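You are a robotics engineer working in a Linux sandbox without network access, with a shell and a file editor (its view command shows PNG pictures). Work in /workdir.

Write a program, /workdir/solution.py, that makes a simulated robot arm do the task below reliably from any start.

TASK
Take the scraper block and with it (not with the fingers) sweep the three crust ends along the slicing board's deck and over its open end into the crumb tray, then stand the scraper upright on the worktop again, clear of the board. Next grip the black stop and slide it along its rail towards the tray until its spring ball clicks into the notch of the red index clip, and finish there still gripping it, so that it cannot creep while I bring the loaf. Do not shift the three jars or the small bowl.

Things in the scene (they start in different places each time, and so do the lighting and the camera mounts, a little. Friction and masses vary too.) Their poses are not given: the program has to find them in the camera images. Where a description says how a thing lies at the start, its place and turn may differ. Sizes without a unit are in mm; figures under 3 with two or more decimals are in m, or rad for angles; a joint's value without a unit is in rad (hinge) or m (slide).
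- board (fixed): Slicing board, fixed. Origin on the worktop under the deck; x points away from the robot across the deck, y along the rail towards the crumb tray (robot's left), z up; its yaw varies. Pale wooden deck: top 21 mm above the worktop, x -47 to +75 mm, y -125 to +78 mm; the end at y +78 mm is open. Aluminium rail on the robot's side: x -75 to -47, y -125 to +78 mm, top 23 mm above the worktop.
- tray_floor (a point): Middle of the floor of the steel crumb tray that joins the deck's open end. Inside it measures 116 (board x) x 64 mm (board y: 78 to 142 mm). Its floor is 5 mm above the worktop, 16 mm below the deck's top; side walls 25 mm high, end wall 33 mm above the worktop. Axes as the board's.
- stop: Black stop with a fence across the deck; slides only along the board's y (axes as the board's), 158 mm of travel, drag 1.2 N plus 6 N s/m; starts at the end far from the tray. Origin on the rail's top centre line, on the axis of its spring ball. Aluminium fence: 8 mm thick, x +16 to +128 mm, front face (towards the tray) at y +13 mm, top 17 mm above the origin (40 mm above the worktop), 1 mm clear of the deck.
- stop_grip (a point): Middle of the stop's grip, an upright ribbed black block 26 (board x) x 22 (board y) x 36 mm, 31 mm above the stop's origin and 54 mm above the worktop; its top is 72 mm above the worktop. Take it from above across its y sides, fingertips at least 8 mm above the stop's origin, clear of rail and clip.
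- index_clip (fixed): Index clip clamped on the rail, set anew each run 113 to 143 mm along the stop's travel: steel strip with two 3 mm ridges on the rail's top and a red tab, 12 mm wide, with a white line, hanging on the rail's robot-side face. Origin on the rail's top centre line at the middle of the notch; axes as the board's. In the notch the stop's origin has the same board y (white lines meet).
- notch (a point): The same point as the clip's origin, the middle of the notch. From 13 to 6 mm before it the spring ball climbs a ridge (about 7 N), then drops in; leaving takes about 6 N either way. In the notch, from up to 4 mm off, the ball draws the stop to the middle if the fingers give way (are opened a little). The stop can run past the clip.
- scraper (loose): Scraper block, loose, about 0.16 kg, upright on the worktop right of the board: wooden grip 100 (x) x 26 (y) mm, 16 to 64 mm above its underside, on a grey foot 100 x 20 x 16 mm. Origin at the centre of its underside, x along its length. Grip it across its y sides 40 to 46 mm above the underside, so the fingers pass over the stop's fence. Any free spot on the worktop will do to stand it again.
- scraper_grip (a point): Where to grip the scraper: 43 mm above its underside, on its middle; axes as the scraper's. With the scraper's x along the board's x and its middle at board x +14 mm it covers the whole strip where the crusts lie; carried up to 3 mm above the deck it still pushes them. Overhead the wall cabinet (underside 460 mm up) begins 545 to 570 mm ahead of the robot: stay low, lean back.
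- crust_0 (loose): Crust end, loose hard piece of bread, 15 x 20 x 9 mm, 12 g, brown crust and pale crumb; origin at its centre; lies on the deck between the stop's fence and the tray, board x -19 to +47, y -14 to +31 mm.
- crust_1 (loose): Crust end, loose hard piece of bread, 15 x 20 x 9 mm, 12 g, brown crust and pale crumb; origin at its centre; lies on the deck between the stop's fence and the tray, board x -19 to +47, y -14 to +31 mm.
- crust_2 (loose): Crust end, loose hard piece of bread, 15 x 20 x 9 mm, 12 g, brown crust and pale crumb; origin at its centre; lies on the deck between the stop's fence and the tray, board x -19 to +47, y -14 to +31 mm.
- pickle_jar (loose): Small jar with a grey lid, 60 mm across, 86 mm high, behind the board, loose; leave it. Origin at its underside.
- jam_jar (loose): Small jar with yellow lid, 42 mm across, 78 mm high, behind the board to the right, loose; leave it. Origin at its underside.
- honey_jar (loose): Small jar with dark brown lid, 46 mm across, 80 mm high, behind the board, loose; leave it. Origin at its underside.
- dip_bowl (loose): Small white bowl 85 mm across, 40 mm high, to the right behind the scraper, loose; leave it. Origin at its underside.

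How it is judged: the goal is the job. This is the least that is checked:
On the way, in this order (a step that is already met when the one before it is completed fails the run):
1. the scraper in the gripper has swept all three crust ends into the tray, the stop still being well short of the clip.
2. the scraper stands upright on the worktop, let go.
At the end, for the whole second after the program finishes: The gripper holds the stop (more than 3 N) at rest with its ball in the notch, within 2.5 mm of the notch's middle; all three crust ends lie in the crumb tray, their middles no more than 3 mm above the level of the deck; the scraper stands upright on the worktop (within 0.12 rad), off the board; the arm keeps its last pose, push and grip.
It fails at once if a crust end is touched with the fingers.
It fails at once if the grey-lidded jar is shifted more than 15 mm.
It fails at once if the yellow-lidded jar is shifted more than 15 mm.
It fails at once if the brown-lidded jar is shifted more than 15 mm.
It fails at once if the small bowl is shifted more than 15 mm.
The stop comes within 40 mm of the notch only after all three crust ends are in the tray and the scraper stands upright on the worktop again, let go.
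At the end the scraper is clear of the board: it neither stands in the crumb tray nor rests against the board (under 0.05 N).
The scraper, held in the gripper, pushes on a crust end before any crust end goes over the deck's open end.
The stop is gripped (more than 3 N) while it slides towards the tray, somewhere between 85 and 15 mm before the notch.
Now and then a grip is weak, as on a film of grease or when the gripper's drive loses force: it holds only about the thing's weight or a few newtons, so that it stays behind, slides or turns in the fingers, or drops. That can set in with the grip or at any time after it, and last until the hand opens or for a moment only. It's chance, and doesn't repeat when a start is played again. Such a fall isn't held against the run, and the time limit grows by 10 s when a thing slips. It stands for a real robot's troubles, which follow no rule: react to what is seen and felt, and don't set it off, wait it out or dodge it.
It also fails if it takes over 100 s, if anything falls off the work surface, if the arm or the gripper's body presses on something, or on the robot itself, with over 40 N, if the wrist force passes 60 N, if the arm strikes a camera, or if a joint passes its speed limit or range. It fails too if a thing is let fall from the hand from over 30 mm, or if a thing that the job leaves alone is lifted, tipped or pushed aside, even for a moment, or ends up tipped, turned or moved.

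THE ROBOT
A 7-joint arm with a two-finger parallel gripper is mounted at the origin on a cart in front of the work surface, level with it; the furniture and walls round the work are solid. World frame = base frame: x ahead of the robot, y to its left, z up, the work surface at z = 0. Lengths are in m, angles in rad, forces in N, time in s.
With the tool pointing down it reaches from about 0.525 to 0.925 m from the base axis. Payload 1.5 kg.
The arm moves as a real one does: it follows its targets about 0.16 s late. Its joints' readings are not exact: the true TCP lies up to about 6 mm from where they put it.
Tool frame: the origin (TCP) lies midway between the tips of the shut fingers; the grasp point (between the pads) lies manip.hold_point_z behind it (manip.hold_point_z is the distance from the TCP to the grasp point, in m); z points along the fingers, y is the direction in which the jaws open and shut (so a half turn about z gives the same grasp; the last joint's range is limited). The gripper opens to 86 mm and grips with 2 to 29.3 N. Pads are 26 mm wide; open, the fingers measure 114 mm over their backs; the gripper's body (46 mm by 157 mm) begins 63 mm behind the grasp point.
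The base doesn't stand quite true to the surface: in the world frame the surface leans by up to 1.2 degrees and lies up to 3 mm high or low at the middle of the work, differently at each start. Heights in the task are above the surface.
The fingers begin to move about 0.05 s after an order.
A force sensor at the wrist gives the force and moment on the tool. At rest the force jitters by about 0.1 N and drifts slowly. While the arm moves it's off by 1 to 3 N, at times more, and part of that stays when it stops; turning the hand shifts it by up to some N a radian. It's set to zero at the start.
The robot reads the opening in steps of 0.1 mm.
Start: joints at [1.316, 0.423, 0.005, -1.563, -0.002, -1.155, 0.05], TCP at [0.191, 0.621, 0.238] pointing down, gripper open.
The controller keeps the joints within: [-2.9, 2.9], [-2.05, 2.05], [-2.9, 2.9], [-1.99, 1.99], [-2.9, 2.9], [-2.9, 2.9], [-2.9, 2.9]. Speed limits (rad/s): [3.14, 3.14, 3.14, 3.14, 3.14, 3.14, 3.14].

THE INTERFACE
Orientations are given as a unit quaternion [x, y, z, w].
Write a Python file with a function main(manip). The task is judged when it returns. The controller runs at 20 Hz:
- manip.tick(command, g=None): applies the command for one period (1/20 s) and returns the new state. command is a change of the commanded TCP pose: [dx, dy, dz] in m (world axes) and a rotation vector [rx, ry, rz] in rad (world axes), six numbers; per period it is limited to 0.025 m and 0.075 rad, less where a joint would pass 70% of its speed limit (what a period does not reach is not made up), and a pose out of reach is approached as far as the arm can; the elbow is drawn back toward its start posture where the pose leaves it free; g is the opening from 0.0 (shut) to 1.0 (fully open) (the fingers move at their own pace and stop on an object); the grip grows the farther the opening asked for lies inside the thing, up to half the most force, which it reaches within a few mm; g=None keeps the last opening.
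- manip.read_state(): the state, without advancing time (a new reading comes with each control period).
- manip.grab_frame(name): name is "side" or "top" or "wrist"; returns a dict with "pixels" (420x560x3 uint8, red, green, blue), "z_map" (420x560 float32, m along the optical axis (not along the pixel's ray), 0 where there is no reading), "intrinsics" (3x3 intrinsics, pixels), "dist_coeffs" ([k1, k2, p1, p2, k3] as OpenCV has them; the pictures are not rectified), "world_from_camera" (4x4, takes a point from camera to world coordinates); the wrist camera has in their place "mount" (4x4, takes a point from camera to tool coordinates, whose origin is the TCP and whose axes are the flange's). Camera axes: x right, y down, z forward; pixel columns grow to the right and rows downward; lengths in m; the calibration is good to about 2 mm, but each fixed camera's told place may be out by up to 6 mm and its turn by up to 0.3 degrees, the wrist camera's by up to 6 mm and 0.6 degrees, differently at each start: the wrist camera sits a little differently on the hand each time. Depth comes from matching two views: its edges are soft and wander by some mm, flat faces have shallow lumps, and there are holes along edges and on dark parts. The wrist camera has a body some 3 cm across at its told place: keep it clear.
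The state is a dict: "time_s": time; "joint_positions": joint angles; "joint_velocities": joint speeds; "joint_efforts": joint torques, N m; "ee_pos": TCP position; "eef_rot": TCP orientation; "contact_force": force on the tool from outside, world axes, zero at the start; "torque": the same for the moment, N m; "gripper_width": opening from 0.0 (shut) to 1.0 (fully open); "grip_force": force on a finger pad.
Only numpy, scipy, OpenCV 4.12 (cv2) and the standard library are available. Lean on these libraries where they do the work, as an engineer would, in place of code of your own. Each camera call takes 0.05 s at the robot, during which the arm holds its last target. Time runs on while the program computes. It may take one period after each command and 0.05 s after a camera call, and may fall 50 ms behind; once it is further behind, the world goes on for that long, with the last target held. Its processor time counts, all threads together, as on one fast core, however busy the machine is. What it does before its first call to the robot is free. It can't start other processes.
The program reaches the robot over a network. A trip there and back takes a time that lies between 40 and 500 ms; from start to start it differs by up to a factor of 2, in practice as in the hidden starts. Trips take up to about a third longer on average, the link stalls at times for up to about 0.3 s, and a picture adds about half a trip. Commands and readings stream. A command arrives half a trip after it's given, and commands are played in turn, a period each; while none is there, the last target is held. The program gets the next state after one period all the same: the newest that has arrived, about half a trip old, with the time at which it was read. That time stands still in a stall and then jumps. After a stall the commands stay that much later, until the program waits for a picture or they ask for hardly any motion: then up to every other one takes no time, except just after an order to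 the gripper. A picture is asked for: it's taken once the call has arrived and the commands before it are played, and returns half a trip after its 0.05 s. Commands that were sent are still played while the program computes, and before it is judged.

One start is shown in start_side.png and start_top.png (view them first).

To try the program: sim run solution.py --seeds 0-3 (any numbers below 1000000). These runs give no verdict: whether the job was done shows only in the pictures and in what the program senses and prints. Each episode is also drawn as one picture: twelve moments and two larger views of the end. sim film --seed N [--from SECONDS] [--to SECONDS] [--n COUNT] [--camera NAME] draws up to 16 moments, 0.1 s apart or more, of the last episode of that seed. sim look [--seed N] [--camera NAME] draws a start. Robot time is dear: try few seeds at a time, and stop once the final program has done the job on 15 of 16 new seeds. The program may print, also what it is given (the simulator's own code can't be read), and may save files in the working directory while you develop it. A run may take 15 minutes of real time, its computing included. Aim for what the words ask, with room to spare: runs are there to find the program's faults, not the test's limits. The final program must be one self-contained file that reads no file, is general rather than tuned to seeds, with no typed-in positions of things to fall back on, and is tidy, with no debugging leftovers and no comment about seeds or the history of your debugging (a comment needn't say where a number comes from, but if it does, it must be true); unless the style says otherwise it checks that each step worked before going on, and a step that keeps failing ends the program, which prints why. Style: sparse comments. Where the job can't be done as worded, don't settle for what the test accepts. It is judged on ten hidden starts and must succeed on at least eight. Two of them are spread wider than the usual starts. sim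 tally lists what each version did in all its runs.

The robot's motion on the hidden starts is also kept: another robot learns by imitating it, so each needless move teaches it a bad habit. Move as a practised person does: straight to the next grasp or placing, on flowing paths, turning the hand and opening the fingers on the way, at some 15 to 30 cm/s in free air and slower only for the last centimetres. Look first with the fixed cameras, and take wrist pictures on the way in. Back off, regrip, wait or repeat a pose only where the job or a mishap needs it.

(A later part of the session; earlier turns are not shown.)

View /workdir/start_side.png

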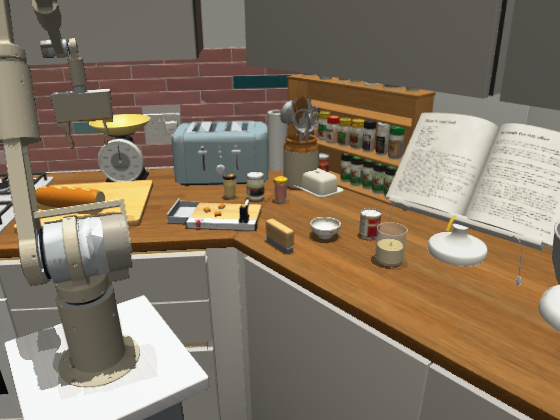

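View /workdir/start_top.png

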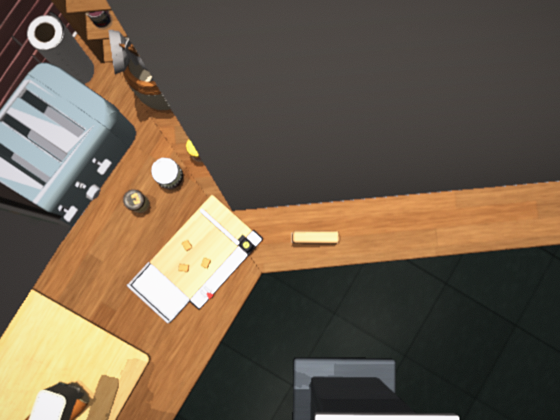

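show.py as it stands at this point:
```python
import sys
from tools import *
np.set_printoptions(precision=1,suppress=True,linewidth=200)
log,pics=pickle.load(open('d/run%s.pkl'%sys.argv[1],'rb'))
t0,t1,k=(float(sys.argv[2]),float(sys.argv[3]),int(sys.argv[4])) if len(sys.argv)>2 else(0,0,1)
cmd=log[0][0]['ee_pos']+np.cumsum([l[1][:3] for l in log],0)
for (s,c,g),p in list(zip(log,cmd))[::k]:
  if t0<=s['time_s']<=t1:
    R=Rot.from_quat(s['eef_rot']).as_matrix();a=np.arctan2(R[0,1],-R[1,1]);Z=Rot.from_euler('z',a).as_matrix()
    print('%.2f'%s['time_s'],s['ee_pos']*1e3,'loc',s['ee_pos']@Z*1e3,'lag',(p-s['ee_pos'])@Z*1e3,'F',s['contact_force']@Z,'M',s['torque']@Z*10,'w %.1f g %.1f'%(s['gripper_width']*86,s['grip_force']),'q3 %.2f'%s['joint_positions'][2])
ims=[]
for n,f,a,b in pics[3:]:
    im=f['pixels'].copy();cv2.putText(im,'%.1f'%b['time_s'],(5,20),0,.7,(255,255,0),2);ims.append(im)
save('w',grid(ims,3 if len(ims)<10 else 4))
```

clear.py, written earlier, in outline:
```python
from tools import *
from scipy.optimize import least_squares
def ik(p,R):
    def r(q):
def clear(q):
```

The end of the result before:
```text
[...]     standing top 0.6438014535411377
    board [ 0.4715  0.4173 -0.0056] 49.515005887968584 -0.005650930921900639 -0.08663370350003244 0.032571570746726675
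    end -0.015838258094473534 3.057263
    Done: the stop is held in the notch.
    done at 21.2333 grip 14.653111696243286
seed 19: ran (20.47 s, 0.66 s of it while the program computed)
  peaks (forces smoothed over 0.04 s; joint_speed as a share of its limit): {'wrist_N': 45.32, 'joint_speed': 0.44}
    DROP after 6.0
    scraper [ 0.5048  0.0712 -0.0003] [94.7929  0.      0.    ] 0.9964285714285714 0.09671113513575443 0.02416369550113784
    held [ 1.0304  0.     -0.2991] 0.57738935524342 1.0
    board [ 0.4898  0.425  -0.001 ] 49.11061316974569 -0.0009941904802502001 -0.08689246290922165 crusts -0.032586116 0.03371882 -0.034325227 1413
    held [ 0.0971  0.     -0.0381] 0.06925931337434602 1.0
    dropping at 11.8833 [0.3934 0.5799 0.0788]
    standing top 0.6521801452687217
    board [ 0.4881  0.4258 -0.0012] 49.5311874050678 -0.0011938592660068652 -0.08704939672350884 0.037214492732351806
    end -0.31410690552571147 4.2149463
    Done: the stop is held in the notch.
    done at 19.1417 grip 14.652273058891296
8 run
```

```bash
cd /workdir; for n in 14 15 17 19; do python3 show.py $n; cp pics/w.png pics/w$n.png; done; python3 -c "
import cv2,numpy as np
I=lambda n:cv2.imread('pics/w%d.png'%n)
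cv2.imwrite('pics/w.png',np.vstack([I(14)[:420],I(15)[:420],I(17)[:420],I(17)[420:840]]))"; python3 show.py 16 5.6 9 2|cut -c1-200;  python3 show.py 12 6 8.2 2|cut -c1-200; python3 show.py 19 11.7 14 1|cut -c1-200; python3 -c "
import cv2,numpy as np
I=lambda n:cv2.imread('pics/w%d.png'%n)
cv2.imwrite('pics/m.png',np.vstack([I(14)[:420],I(15)[:420],I(17)[:420],I(17)[420:840]]))"
```

View /workdir/pics/m.png

View /workdir/pics/w19.png

```text
5.68 [554.8 -12.6  49.2] loc [-111.4 -543.6   49.2] lag [  1.1  -0.1 -15.1] F [ 0.7 -0.7 -0.4] M [-0.4  0.8  0.2] w 50.0 g 0.0 q3 -0.02
5.78 [554.6 -12.2  41.7] loc [-111.5 -543.4   41.7] lag [ 0.7 -0.3 -8.2] F [ 0.  -0.2 -0.5] M [-0.3  0.9  0.2] w 50.0 g 0.0 q3 -0.02
5.88 [554.5 -11.2  36.9] loc [-111.4 -543.3   36.9] lag [-0.2 -0.2 -3.4] F [ 0.5 -1.1 -0.9] M [-0.5  0.8  0.2] w 50.0 g 0.0 q3 -0.02
5.98 [554.7 -10.9  35.1] loc [-111.5 -543.5   35.1] lag [-0.5  0.1 -1.7] F [ 0.7 -1.  -0.4] M [-0.5  0.8  0.2] w 45.4 g 0.0 q3 -0.02
6.08 [555.  -10.9  34.9] loc [-111.5 -543.8   34.9] lag [-0.5  0.4 -1.4] F [ 0.3 -1.1 -0.3] M [-0.4  0.9  0.2] w 32.0 g 0.0 q3 -0.02
6.18 [555.1 -10.9  34.9] loc [-111.5 -543.9   34.9] lag [-0.4  0.4 -1.2] F [ 0.4 -1.   0.2] M [-0.4  0.7  0.2] w 25.9 g 14.6 q3 -0.02
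6.28 [555.1 -10.9  34.9] loc [-111.5 -543.9   34.9] lag [-0.4  0.4  1.8] F [ 0.6 -0.8  0.9] M [0.1 0.3 0.3] w 25.9 g 14.6 q3 -0.02
6.37 [555.1 -10.9  34.8] loc [-111.5 -543.9   34.8] lag [-0.3  0.4 11. ] F [ 0.4 -1.1  0. ] M [-0.2  0.7  0.2] w 25.9 g 7.7 q3 -0.02
6.37 [555.1 -10.9  34.8] loc [-111.5 -543.9   34.8] lag [-0.3  0.4 10.6] F [ 0.4 -1.1  0. ] M [-0.2  0.7  0.2] w 25.9 g 7.7 q3 -0.02
6.58 [552.9 -10.2  38.8] loc [-110.3 -541.8   38.8] lag [-1.4 -1.6  4.6] F [ 0.4 -0.4 -0.9] M [-0.6  0.9  0.2] w 25.9 g 7.2 q3 -0.02
6.68 [552.8 -10.2  42.7] loc [-110.4 -541.8   42.7] lag [-1.5 -1.7 -3.3] F [ 0.4 -0.8 -1.2] M [0.1 0.9 0.2] w 25.9 g 7.2 q3 -0.02
6.78 [552.9 -10.2  43.1] loc [-110.5 -541.8   43.1] lag [-1.5 -1.6 -7.7] F [ 0.2 -1.1 -0.5] M [-0.2  0.8  0.1] w 25.9 g 7.2 q3 -0.02
6.88 [554.  -10.5  43. ] loc [-110.5 -542.9   43. ] lag [-1.  -0.6 -9.6] F [ 0.3 -0.7  0.4] M [0.8 0.3 0.4] w 25.9 g 7.2 q3 -0.02
6.98 [555.  -11.   40.3] loc [-111.9 -543.7   40.3] lag [-0.3  0.4 -7.3] F [ 0.3 -0.8  0.6] M [0.9 0.8 0.4] w 25.9 g 7.2 q3 -0.02
7.08 [555.2 -11.1  37.2] loc [-111.9 -543.9   37.2] lag [-0.3  0.5 -4.2] F [ 0.7 -0.8 -0.2] M [0.9 0.7 0.4] w 25.9 g 7.2 q3 -0.02
7.18 [555.2 -11.   35.4] loc [-111.8 -543.9   35.4] lag [-0.3  0.6 -2.5] F [ 0.3 -0.9  0.2] M [0.4 0.8 0.4] w 25.9 g 7.2 q3 -0.02
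7.28 [555.2 -11.   34.8] loc [-111.8 -543.9   34.8] lag [-0.3  0.6 -1.8] F [ 0.1 -0.9  0.1] M [0.  0.8 0.3] w 25.9 g 7.2 q3 -0.02
7.38 [555.2 -11.   34.4] loc [-111.6 -544.    34.4] lag [-0.4  0.6 -1.4] F [-0.  -1.3 -0.2] M [-0.4  0.9  0.1] w 29.5 g 0.0 q3 -0.02
7.47 [555.1 -11.   34.2] loc [-111.6 -543.9   34.2] lag [-0.4  0.5 -1.2] F [ 0.2 -1.  -0.2] M [-0.4  0.9  0.2] w 40.8 g 0.0 q3 -0.02
7.58 [555.1 -11.   34.1] loc [-111.6 -543.9   34.1] lag [-0.4  0.5 -0.9] F [ 0.3 -1.  -0.3] M [-0.4  1.   0.2] w 43.6 g 0.0 q3 -0.02
7.67 [555.1 -10.9  34.1] loc [-111.6 -543.8   34.1] lag [-0.4  0.5 -0.7] F [ 0.3 -1.  -0.4] M [-0.5  0.8  0.2] w 44.0 g 0.0 q3 -0.02
7.78 [555.1 -10.9  34.1] loc [-111.6 -543.9   34.1] lag [-0.4  0.5 -0.7] F [ 0.3 -1.1 -0.3] M [-0.4  0.8  0.2] w 44.0 g 0.0 q3 -0.02
7.88 [555.1 -10.9  34.1] loc [-111.6 -543.9   34.1] lag [-0.4  0.5 -0.7] F [ 0.2 -1.  -0.3] M [-0.4  0.8  0.1] w 44.0 g 0.0 q3 -0.02
7.94 [555.1 -10.9  34.1] loc [-111.6 -543.9   34.1] lag [-0.4  0.5 -0.7] F [ 0.2 -1.1 -0.3] M [-0.4  0.8  0.2] w 43.3 g 0.0 q3 -0.02
7.94 [555.1 -10.9  34.1] loc [-111.6 -543.9   34.1] lag [-0.4  0.5 -0.7] F [ 0.2 -1.1 -0.3] M [-0.4  0.8  0.2] w 43.3 g 0.0 q3 -0.02
8.18 [555.1 -10.9  34.2] loc [-111.6 -543.9   34.2] lag [-0.4  0.5 -0.5] F [ 0.4 -1.1  0.8] M [-0.3  0.3  0.2] w 25.9 g 14.6 q3 -0.02
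8.28 [555.1 -10.9  34.2] loc [-111.6 -543.9   34.2] lag [-0.4  0.5  2.5] F [ 0.2 -1.5  0.3] M [-1.   0.7  0.1] w 25.9 g 14.6 q3 -0.02
8.38 [555.  -10.9  34.2] loc [-111.6 -543.8   34.2] lag [-0.3  0.4 11.6] F [-0.  -1.6  0.2] M [-1.1  1.1  0.1] w 25.9 g 14.6 q3 -0.02
8.48 [554.9 -10.9  34.2] loc [-111.6 -543.6   34.2] lag [ 1.1  0.1 25.1] F [ 0.2 -1.3 -0.6] M [-0.9  1.4  0.2] w 25.9 g 14.6 q3 -0.02
8.58 [553.9 -10.5  34.4] loc [-111.4 -542.7   34.4] lag [ 9.2 -1.6 36.8] F [ 0.7 -0.8 -2.5] M [-0.4  1.4  0.2] w 25.9 g 14.6 q3 -0.02
8.68 [552.5  -9.2  38.9] loc [-110.1 -541.5   38.9] lag [27.1 -4.3 40.5] F [ 0.3 -1.7 -3.1] M [-0.3  1.2  0.2] w 25.9 g 14.6 q3 -0.02
8.78 [552.8  -8.6  49. ] loc [-108.3 -542.1   49. ] lag [52.1 -6.1 36.4] F [-0.5 -1.4 -3.3] M [-0.3  1.4  0.3] w 25.9 g 14.6 q3 -0.02
8.82 [553.4  -7.8  55.9] loc [-104.6 -543.5   55.9] lag [77.7 -7.  35.2] F [-1.3 -2.1 -2. ] M [-0.4  1.8  0.3] w 25.9 g 14.6 q3 -0.02
8.82 [553.4  -7.8  55.9] loc [-104.6 -543.5   55.9] lag [104.   -9.   40.9] F [-1.3 -2.1 -2. ] M [-0.4  1.8  0.3] w 25.9 g 14.6 q3 -0.02
6.01 [530.9  29.4  31.6] loc [ 168.7 -504.3   31.6] lag [ 0.1 -0.1 -0.8] F [-0.   0.  -0.2] M [ 0.2  1.2 -0.1] w 48.8 g 0.0 q3 -0.22
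6.12 [531.1  29.4  31.1] loc [ 168.7 -504.4   31.1] lag [-0.   0.1 -0.3] F [-0.   0.   0.3] M [0.2 1.1 0. ] w 34.7 g 0.0 q3 -0.22
6.22 [531.2  29.5  31.1] loc [ 168.8 -504.5   31.1] lag [-0.1  0.1 -0.1] F [0.4 0.1 0.5] M [-0.3  0.8 -0.2] w 25.9 g 14.6 q3 -0.22
6.32 [531.2  29.5  31.1] loc [ 168.8 -504.5   31.1] lag [-0.1  0.2  2.9] F [0.  0.1 0.6] M [ 0.1  1.1 -0. ] w 25.9 g 14.6 q3 -0.22
6.42 [531.2  29.5  31.1] loc [ 168.7 -504.5   31.1] lag [-0.   0.3 12. ] F [ 0.  -0.   0.5] M [ 0.2  1.1 -0.1] w 25.9 g 14.6 q3 -0.22
6.52 [530.8  29.5  31.2] loc [ 168.8 -504.1   31.2] lag [ 1.4  0.6 25.3] F [ 0.1 -0.2 -0.1] M [-0.3  0.8 -0.1] w 26.1 g 0.1 q3 -0.22
6.62 [528.5  29.4  34.7] loc [ 168.2 -501.9   34.7] lag [ 2.  -1.6 21. ] F [ 0.4 -0.7 -1.3] M [-0.4  1.3 -0.1] w 26.2 g 0.3 q3 -0.23
6.72 [526.9  29.7  44.5] loc [ 168.7 -500.1   44.5] lag [ 1.7 -3.4  6.9] F [-0.2  0.8  0.4] M [0.8 1.7 0.1] w 25.9 g 14.6 q3 -0.24
6.80 [528.2  30.5  51.3] loc [ 169.8 -501.1   51.3] lag [ 0.1 -2.7 -7.1] F [ 1.1  0.5 -0.5] M [ 0.   1.4 -0. ] w 25.9 g 14.6 q3 -0.24
6.92 [529.5  30.7  53.2] loc [ 170.1 -502.4   53.2] lag [ -0.8  -1.7 -15.6] F [ 0.4 -0.  -1.2] M [-0.2  1.6 -0.1] w 25.9 g 14.6 q3 -0.24
7.03 [530.8  31.   49.8] loc [ 169.8 -503.8   49.8] lag [ -1.4  -0.6 -16.6] F [ 0.1 -0.2 -1.2] M [ 0.   1.6 -0.1] w 25.9 g 14.6 q3 -0.24
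7.12 [531.1  31.2  42.9] loc [ 169.3 -504.4   42.9] lag [ -1.8  -0.4 -12. ] F [ 0.   0.6 -1.3] M [ 0.2  1.6 -0.1] w 25.9 g 14.6 q3 -0.24
7.22 [533.2  31.   40.7] loc [ 169.9 -506.4   40.7] lag [ -2.1   1.7 -10.2] F [-1.8  8.3 29.2] M [15.  -5.4  2.5] w 26.0 g 14.8 q3 -0.25
7.33 [534.6  30.8  39.7] loc [ 170.2 -507.7   39.7] lag [-2.2  3.1 -9.2] F [-2.3  7.6 28.2] M [14.5 -5.6  2.3] w 26.0 g 14.7 q3 -0.25
7.42 [534.8  30.6  38.3] loc [ 170.1 -508.    38.3] lag [-2.2  3.3 -7.8] F [-2.2  7.6 28. ] M [14.6 -5.2  2.3] w 26.1 g 14.7 q3 -0.25
7.52 [534.9  30.6  37.9] loc [ 170.1 -508.    37.9] lag [-2.2  3.4 -7.4] F [-2.2  8.8 30.6] M [16.1 -5.8  2.7] w 26.1 g 14.7 q3 -0.25
7.62 [536.1  29.6  36.3] loc [ 169.8 -509.3   36.3] lag [-1.5  4.8 -5.8] F [-0.4 -0.5  2.3] M [-0.5  1.4 -0.2] w 29.7 g 0.0 q3 -0.25
7.72 [534.8  29.1  33.5] loc [ 169.2 -508.2   33.5] lag [-0.7  3.7 -3. ] F [ 0.1 -0.1  0.2] M [-0.1  1.1 -0. ] w 41.3 g 0.0 q3 -0.25
7.83 [533.5  28.6  32.1] loc [ 168.8 -506.9   32.1] lag [ 0.1  2.6 -1.4] F [0.5 0.  0.2] M [ 0.1  1.1 -0. ] w 43.6 g 0.0 q3 -0.25
7.92 [532.4  28.1  31.4] loc [ 168.6 -505.8   31.4] lag [ 0.9  1.7 -0.6] F [0.1 0.  0.4] M [ 0.2  1.  -0. ] w 44.0 g 0.0 q3 -0.25
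8.03 [531.8  27.7  31.1] loc [ 168.4 -505.1   31.1] lag [ 1.4  1.2 -0.2] F [-0.  -0.1 -0.2] M [0.1 1.  0. ] w 44.0 g 0.0 q3 -0.25
8.12 [531.4  28.1  30.8] loc [ 168.5 -504.8   30.8] lag [ 1.2  0.7 -0. ] F [ 0.   0.3 -0.2] M [0.2 1.2 0. ] w 44.0 g 0.0 q3 -0.25
11.73 [406.6 553.1  78.8] loc [684.2  56.   78.8] lag [16.  42.1 -3.8] F [ 0.4  1.  -2. ] M [0.  1.6 0.1] w 25.9 g 14.6 q3 -0.31
11.78 [402.1 562.1  78.8] loc [688.   65.2  78.8] lag [15.  39.7 -5.4] F [ 0.8 -1.1 -1.7] M [0.1 1.6 0.1] w 25.9 g 14.6 q3 -0.30
11.82 [398.4 569.6  78.9] loc [691.3  72.8  78.9] lag [13.9 36.9 -8.2] F [-0.3 -1.4 -1.7] M [0.  1.6 0.1] w 25.9 g 14.6 q3 -0.30
11.88 [393.4 579.9  78.8] loc [695.8  83.1  78.8] lag [ 10.7  29.2 -12.2] F [-0.8 -0.  -2.2] M [0.1 1.5 0.1] w 25.9 g 14.6 q3 -0.30
11.92 [390.6 585.5  78.5] loc [698.3  88.6  78.5] lag [  8.9  24.7 -17.1] F [ 0.2  0.5 -1.4] M [0.2 1.5 0.1] w 25.9 g 14.6 q3 -0.29
11.92 [390.6 585.5  78.5] loc [698.3  88.6  78.5] lag [  9.1  25.  -22.7] F [ 0.2  0.5 -1.4] M [0.2 1.5 0.1] w 25.9 g 14.6 q3 -0.29
11.92 [390.6 585.5  78.5] loc [698.3  88.6  78.5] lag [  9.2  25.1 -28.1] F [ 0.2  0.5 -1.4] M [0.2 1.5 0.1] w 25.9 g 14.6 q3 -0.29
12.08 [380.4 604.8  70.9] loc [706.3 107.7  70.9] lag [  1.5   4.7 -25.4] F [-0.1  1.7 -0.3] M [0.6 1.1 0.2] w 26.0 g 0.1 q3 -0.28
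12.13 [379.  606.8  67.1] loc [706.9 110.   67.1] lag [  0.9   2.3 -25.7] F [0.5 0.2 0.2] M [0.3 1.1 0.1] w 26.1 g 0.0 q3 -0.28
12.18 [378.4 607.9  64.5] loc [707.4 111.4  64.5] lag [  0.5   1.1 -26.5] F [ 0.4  0.5 -0.1] M [ 0.9  0.4 -0. ] w 26.2 g 0.0 q3 -0.27
12.23 [378.  608.9  62.1] loc [707.9 111.8  62.1] lag [  0.1   0.2 -26.8] F [-3.2 -1.   7.4] M [-2.   3.8 -0.4] w 26.2 g 4.3 q3 -0.27
12.28 [378.8 609.6  60.8] loc [709.  111.5  60.8] lag [ -1.    0.3 -25.5] F [-2.9 -2.5  3.2] M [-1.8  2.8 -0.2] w 26.2 g 0.1 q3 -0.27
12.33 [379.4 611.9  58.7] loc [711.2 112.3  58.7] lag [ -3.1  -0.7 -23.4] F [-11.5  -0.1  29.1] M [2.7 8.1 1.3] w 26.3 g 14.3 q3 -0.26
12.38 [381.2 613.9  58.4] loc [713.8 112.4  58.4] lag [ -5.8  -0.7 -23.1] F [-12.   -0.5  32.4] M [1.1 7.7 0.2] w 26.2 g 19.7 q3 -0.26
12.43 [383.4 615.6  58.2] loc [716.4 112.8  58.2] lag [ -8.5  -0.1 -22.9] F [-13.2  -0.3  38.8] M [2.7 7.9 0.4] w 26.1 g 20.9 q3 -0.26
12.47 [384.8 616.9  58.2] loc [718.3 112.9  58.2] lag [-10.5   0.1 -22.9] F [-13.8  -1.1  40.9] M [1.7 8.  0.2] w 26.1 g 20.3 q3 -0.26
12.53 [386.  618.3  58. ] loc [720.3 112.1  58. ] lag [-12.3   0.1 -22.7] F [-12.5  -1.3  41.1] M [0.7 5.4 1.6] w 26.1 g 19.8 q3 -0.25
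12.58 [386.6 619.2  57.7] loc [721.4 111.7  57.7] lag [-13.4  -0.  -22.4] F [-13.6  -0.8  43.7] M [1.1 6.  1.9] w 26.1 g 19.7 q3 -0.25
12.63 [387.1 620.   57.4] loc [722.3 111.5  57.4] lag [-14.2  -0.2 -22.1] F [-11.2  -0.8  40.4] M [0.5 3.1 2.1] w 26.1 g 18.9 q3 -0.24
12.68 [387.4 620.6  57.1] loc [723.  111.4  57.1] lag [-14.9  -0.3 -21.8] F [-9.7 -0.9 38.1] M [0.2 0.6 2.2] w 26.2 g 18.3 q3 -0.24
12.73 [387.6 621.   56.8] loc [723.5 111.3  56.8] lag [-15.3  -0.4 -21.5] F [-9.2 -0.7 37.9] M [-0.2 -0.1  2.3] w 26.2 g 17.7 q3 -0.24
12.78 [387.9 621.5  56.1] loc [724.1 111.3  56.1] lag [-15.9  -0.6 -20.8] F [-2.4 -0.8 25.8] M [-2.  -5.4  1.7] w 26.1 g 14.7 q3 -0.23
12.83 [387.8 621.9  55.3] loc [724.4 111.3  55.3] lag [-16.2  -0.9 -20. ] F [-2.4 -1.7 26.2] M [-2.9 -5.3  1.9] w 26.0 g 14.6 q3 -0.23
12.88 [387.7 622.2  54.8] loc [724.6 111.4  54.8] lag [-16.3  -1.1 -19.5] F [-2.9 -1.5 26.3] M [-1.9 -5.2  1.8] w 25.9 g 14.7 q3 -0.23
12.93 [386.5 621.2  52.5] loc [722.8 113.6  52.5] lag [-14.8  -1.5 -17.1] F [ 1.9 -1.9  0.9] M [-0.3  0.4 -0.1] w 27.0 g 0.0 q3 -0.22
12.98 [382.1 617.4  45.6] loc [717.1 114.1  45.6] lag [ -9.   -2.3 -10.3] F [-1.4 -0.8 -1.9] M [0.  2.2 0. ] w 32.6 g 0.0 q3 -0.22
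13.03 [378.9 614.5  40.5] loc [713.  113.8  40.5] lag [-4.8 -2.8 -5. ] F [-0.7  0.6 -1. ] M [0.1 1.7 0.1] w 39.4 g 0.0 q3 -0.21
13.08 [377.5 612.8  37.7] loc [710.7 113.5  37.7] lag [-2.5 -2.8 -1.2] F [ 0.2  0.3 -0.3] M [0.2 1.5 0. ] w 42.4 g 0.0 q3 -0.21
13.13 [377.1 611.7  36.3] loc [709.6 113.3  36.3] lag [-1.5 -2.3  2.4] F [ 0.3 -0.1 -0.6] M [0.  1.3 0.1] w 43.4 g 0.0 q3 -0.20
13.18 [377.1 611.   35.7] loc [709.1 113.2  35.7] lag [-1.1 -1.9  7. ] F [ 1.  -0.5 -0.1] M [-0.   1.1  0.1] w 43.7 g 0.0 q3 -0.20
13.23 [377.4 610.2  35. ] loc [708.5 113.   35. ] lag [-0.7 -1.2 13.5] F [ 0.4 -0.1  0.7] M [ 0.   1.1 -0. ] w 44.0 g 0.0 q3 -0.20
13.28 [377.5 609.6  34.4] loc [708.1 112.9  34.4] lag [-0.5 -0.7 21.1] F [ 0.1 -0.   0.1] M [-0.   1.2 -0. ] w 44.0 g 0.0 q3 -0.19
13.32 [377.6 609.2  33.9] loc [707.8 112.8  33.9] lag [-0.4 -0.4 29.4] F [ 0.3  0.2 -0.4] M [-0.   1.1 -0.1] w 44.0 g 0.0 q3 -0.19
13.38 [377.7 608.8  33.7] loc [707.5 112.7  33.7] lag [-0.4 -0.5 37.2] F [ 0.2  0.3 -0. ] M [ 0.   1.1 -0. ] w 44.0 g 0.0 q3 -0.19
13.43 [377.5 608.2  35.1] loc [706.9 112.6  35.1] lag [-0.8 -2.2 42.6] F [ 0.1  0.3 -0.3] M [-0.   1.2  0. ] w 44.0 g 0.0 q3 -0.19
13.48 [377.3 607.9  38.6] loc [706.6 112.6  38.6] lag [-2.3 -6.1 44.7] F [ 0.4 -0.9 -0.9] M [ 0.1  1.1 -0. ] w 44.0 g 0.0 q3 -0.19
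13.53 [377.2 607.5  43.7] loc [706.1 112.6  43.7] lag [ -4.8 -12.7  43.3] F [ 0.5 -0.9 -0.5] M [0.1 1.1 0.1] w 44.0 g 0.0 q3 -0.19
13.57 [377. 607.  49.] loc [705.6 112.5  49. ] lag [ -8.3 -21.7  40.2] F [-1.6 -0.8 -0.9] M [-0.   1.   0.1] w 44.0 g 0.0 q3 -0.19
13.63 [376.8 606.2  57.4] loc [704.9 112.1  57.4] lag [-12.4 -32.5  32.8] F [-0.8  0.2 -0. ] M [0.1 1.1 0.1] w 44.0 g 0.0 q3 -0.18
13.68 [377.  605.4  64.9] loc [704.4 111.2  64.9] lag [-17.2 -44.   25.7] F [ 0.3 -1.   1. ] M [0.2 1.1 0.1] w 44.0 g 0.0 q3 -0.18
13.73 [378.1 604.6  72.7] loc [704.6 109.9  72.7] lag [-22.6 -55.   18.2] F [ 0.4  1.  -0.7] M [0.3 1.3 0.1] w 44.0 g 0.0 q3 -0.18
13.78 [380.7 603.2  80.2] loc [705.2 107.   80.2] lag [-28.6 -64.6  10.8] F [1.2 1.  0.4] M [0.5 0.6 0.1] w 44.0 g 0.0 q3 -0.18
13.83 [384.  599.   85.9] loc [704.3 100.8  85.9] lag [-33.  -71.6   5.3] F [ 0.7 -0.4 -0.4] M [0.6 0.5 0.2] w 44.0 g 0.0 q3 -0.18
13.88 [387.7 590.9  89.2] loc [700.6  92.4  89.2] lag [-34.7 -75.9   2.3] F [ 0.8  0.5 -1.2] M [0.5 0.9 0.2] w 44.0 g 0.0 q3 -0.18
13.93 [392.4 580.4  90.6] loc [695.8  82.2  90.6] lag [-35.2 -77.9   1.1] F [ 1.5  0.9 -0.6] M [0.2 1.1 0.1] w 44.0 g 0.0 q3 -0.18
13.97 [397.  570.5  91.1] loc [691.2  72.5  91.1] lag [-36.  -80.4   0.8] F [ 0.7  0.3 -0.8] M [ 0.2  1.1 -0. ] w 44.0 g 0.0 q3 -0.17
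```

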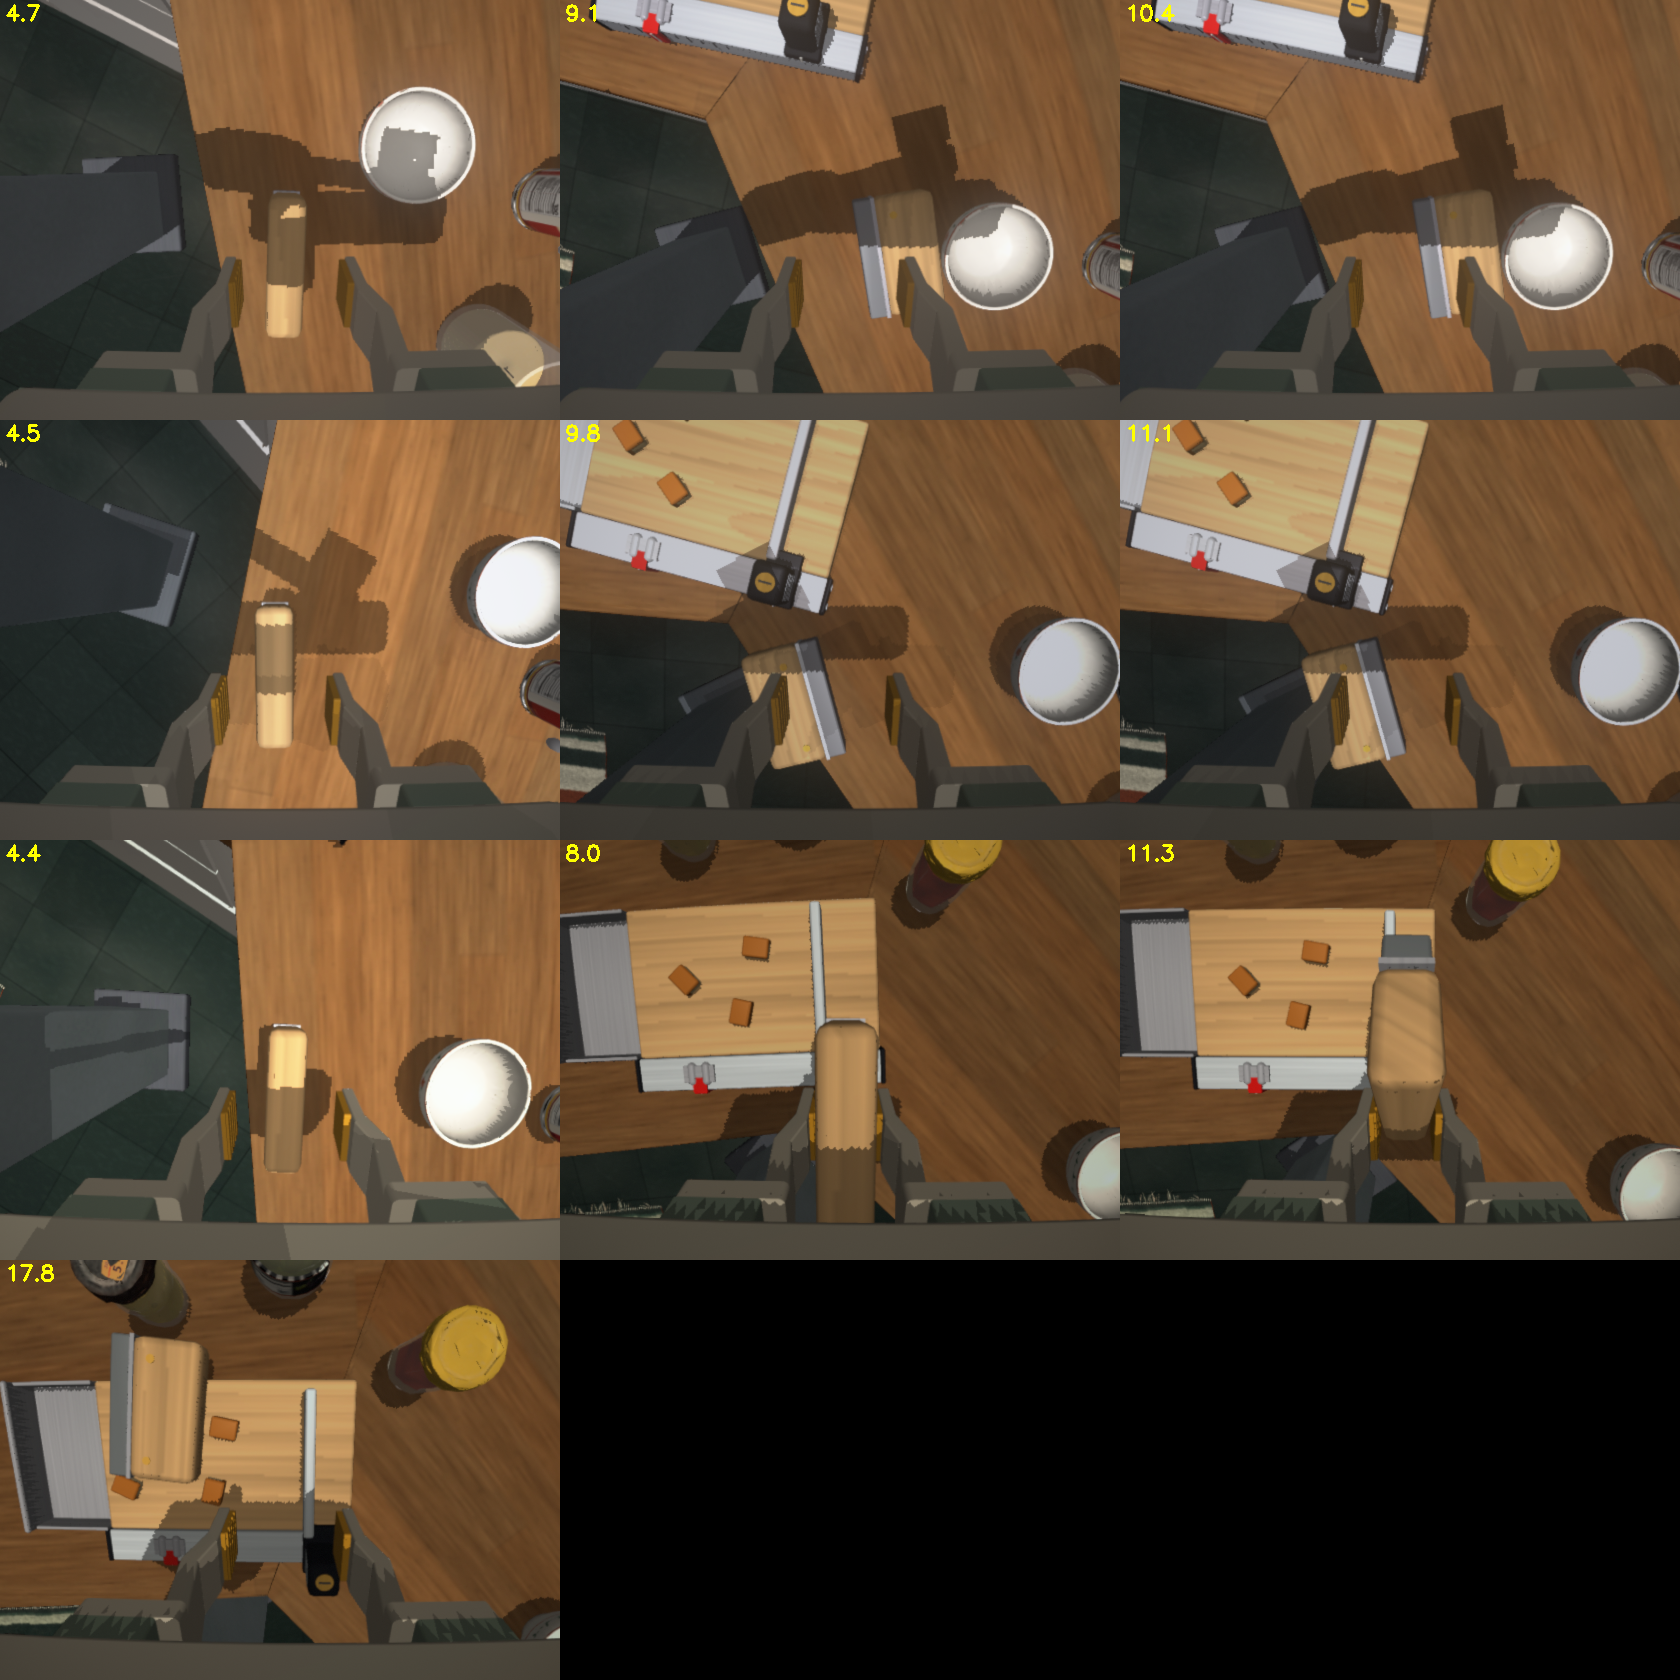

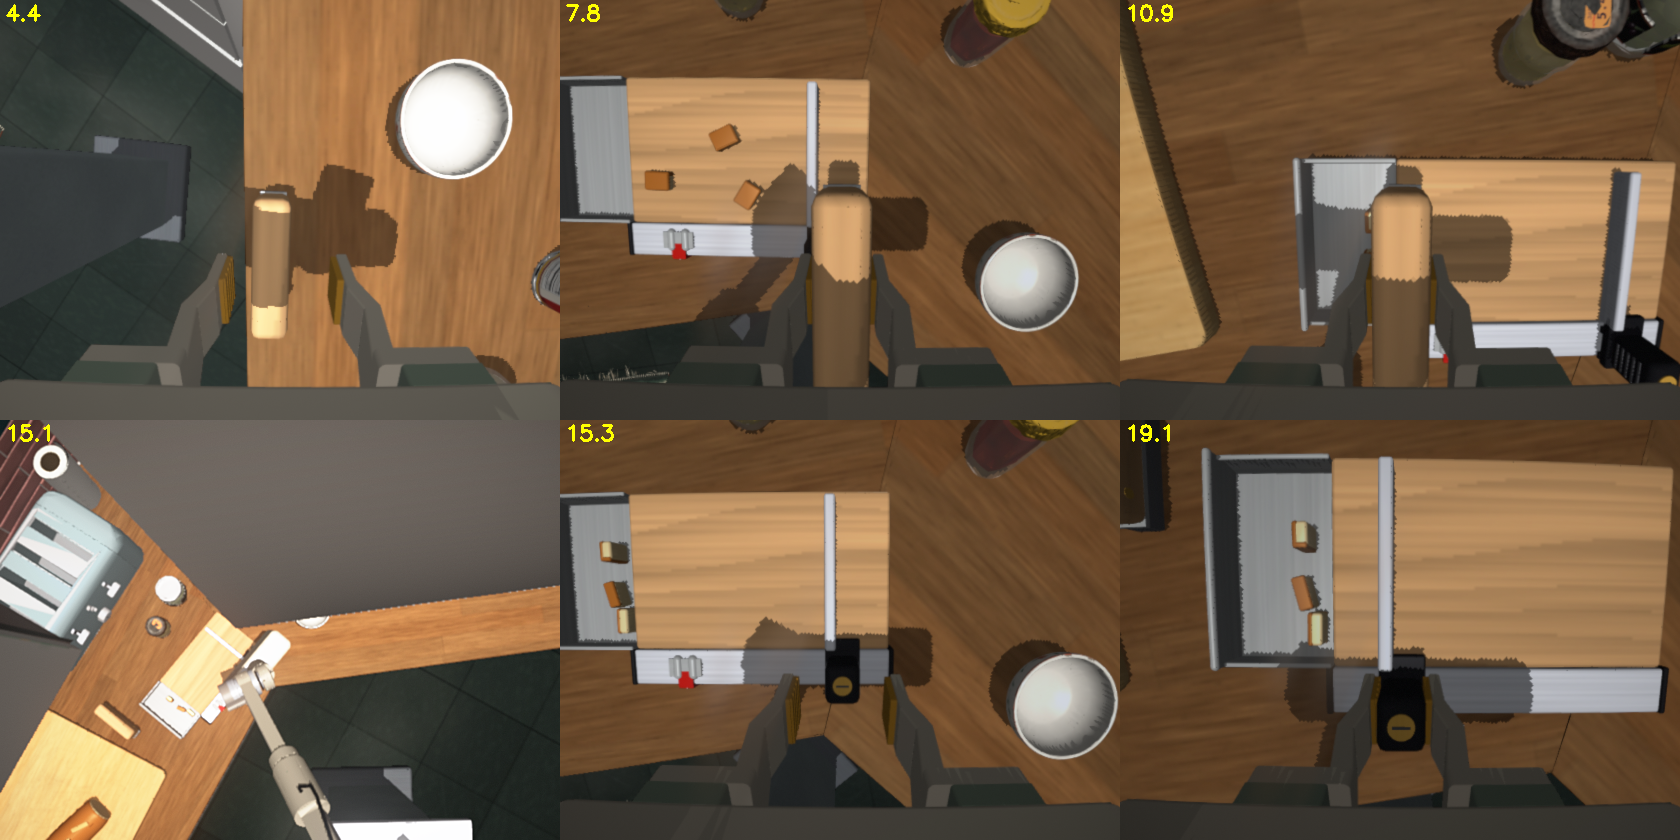

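```bash
cd /workdir; python3 - <<'E'
from clear import *
np.set_printoptions(precision=2,suppress=True,linewidth=200)
def ik2(p,R,q0):
    def r(q):
        _,pp,RR=fk(q);return np.r_[(pp-p)*100,Rot.from_matrix(RR@R.T).as_rotvec()*30,q[2]*.05]
    s=least_squares(r,q0,bounds=([-2.9,-2,-2.9,-1.99,-2.9,-2.9,-3.9],[2.9,2,2.9,1.99,2.9,2.9,3.9]));return s.x,np.linalg.norm(s.fun[:6])*10
for st in[(.55,-.05),(.545,.02)]:
 b=np.degrees(np.arctan2(st[1],st[0]))
 for yaw in(80,90):
  q=np.array([0,.5,0,-1.7,0,-.9,-1.5])
  for lean,z in[(-12,.09),(20,.08),(50,.075),(78,.075),(78,.043)]:
    R=hand(yaw+b,lean);q,e=ik2(np.array([*st,z])+R[:,2]*.0115,R,q);fr=fk(q)[0];o,R5=fr[4]
    print(st,yaw,lean,q,'err %.1f clear %.0f hub low %.0f'%(e,clear(q),1e3*(min((o+R5[:,1]*t)[2] for t in(-.06,.05))-.028)),fr[5][0])
 for yaw in (-10,0):
  q,e=ik2(np.array([*st,.115]),hand(yaw+b,-12),np.array([0,.5,0,-1.7,0,-.9,0]));print('above',yaw,clear(q))
E
```

```text
(0.55, -0.05) 80 -12 [ 0.06  0.47 -0.   -1.93 -0.27 -0.83 -1.05] err 0.0 clear 68 hub low 304 [0.56 0.   0.35]
(0.55, -0.05) 80 20 [-0.21  0.48  0.   -1.93  0.51 -0.78 -1.88] err 0.0 clear 82 hub low 291 [ 0.53 -0.14  0.33]
(0.55, -0.05) 80 50 [-0.43  0.63  0.   -1.89  1.01 -1.1  -2.45] err 0.0 clear 138 hub low 204 [ 0.5  -0.24  0.24]
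(0.55, -0.05) 80 78 [-0.54  0.86  0.   -1.83  1.23 -1.5  -2.7 ] err 0.0 clear 174 hub low 91 [ 0.48 -0.3   0.13]
(0.55, -0.05) 80 78 [-0.54  0.92  0.   -1.81  1.24 -1.49 -2.74] err 0.0 clear 174 hub low 60 [ 0.48 -0.3   0.1 ]
(0.55, -0.05) 90 -12 [ 0.06  0.46 -0.   -1.95 -0.3  -0.78 -1.2 ] err 0.0 clear 75 hub low 303 [0.55 0.   0.35]
(0.55, -0.05) 90 20 [-0.2   0.5   0.   -1.89  0.47 -0.85 -2.02] err 0.0 clear 78 hub low 291 [ 0.54 -0.14  0.33]
(0.55, -0.05) 90 50 [-0.41  0.67  0.   -1.82  0.9  -1.2  -2.47] err 0.0 clear 114 hub low 204 [ 0.53 -0.25  0.24]
(0.55, -0.05) 90 78 [-0.51  0.89  0.   -1.73  1.11 -1.59 -2.67] err 0.0 clear 150 hub low 91 [ 0.53 -0.31  0.13]
(0.55, -0.05) 90 78 [-0.51  0.95  0.   -1.71  1.11 -1.57 -2.7 ] err 0.0 clear 153 hub low 59 [ 0.53 -0.31  0.1 ]
above -10 13.85179210970186
above 0 13.461241491684955
(0.545, 0.02) 80 -12 [ 0.19  0.46 -0.   -1.94 -0.27 -0.82 -1.05] err 0.0 clear 73 hub low 304 [0.55 0.07 0.35]
(0.545, 0.02) 80 20 [-0.08  0.47  0.   -1.95  0.51 -0.77 -1.89] err 0.0 clear 80 hub low 291 [ 0.53 -0.07  0.33]
(0.545, 0.02) 80 50 [-0.31  0.62  0.   -1.91  1.01 -1.1  -2.46] err 0.0 clear 117 hub low 204 [ 0.52 -0.18  0.24]
(0.545, 0.02) 80 78 [-0.42  0.85  0.   -1.84  1.23 -1.5  -2.71] err 0.0 clear 146 hub low 92 [ 0.51 -0.23  0.13]
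(0.545, 0.02) 80 78 [-0.42  0.92  0.   -1.82  1.23 -1.49 -2.75] err 0.0 clear 146 hub low 61 [ 0.51 -0.23  0.1 ]
(0.545, 0.02) 90 -12 [ 0.19  0.45 -0.   -1.97 -0.3  -0.78 -1.2 ] err 0.0 clear 80 hub low 303 [0.54 0.07 0.35]
(0.545, 0.02) 90 20 [-0.08  0.49  0.   -1.91  0.47 -0.84 -2.02] err 0.0 clear 70 hub low 292 [ 0.55 -0.07  0.33]
(0.545, 0.02) 90 50 [-0.29  0.66  0.   -1.83  0.9  -1.2  -2.48] err 0.0 clear 94 hub low 204 [ 0.55 -0.18  0.24]
(0.545, 0.02) 90 78 [-0.38  0.89  0.   -1.74  1.1  -1.59 -2.68] err 0.0 clear 123 hub low 91 [ 0.55 -0.24  0.13]
(0.545, 0.02) 90 78 [-0.38  0.95  0.   -1.72  1.1  -1.57 -2.71] err 0.0 clear 126 hub low 60 [ 0.55 -0.24  0.1 ]
above -10 13.285867238700712
above 0 13.710477271635616
```

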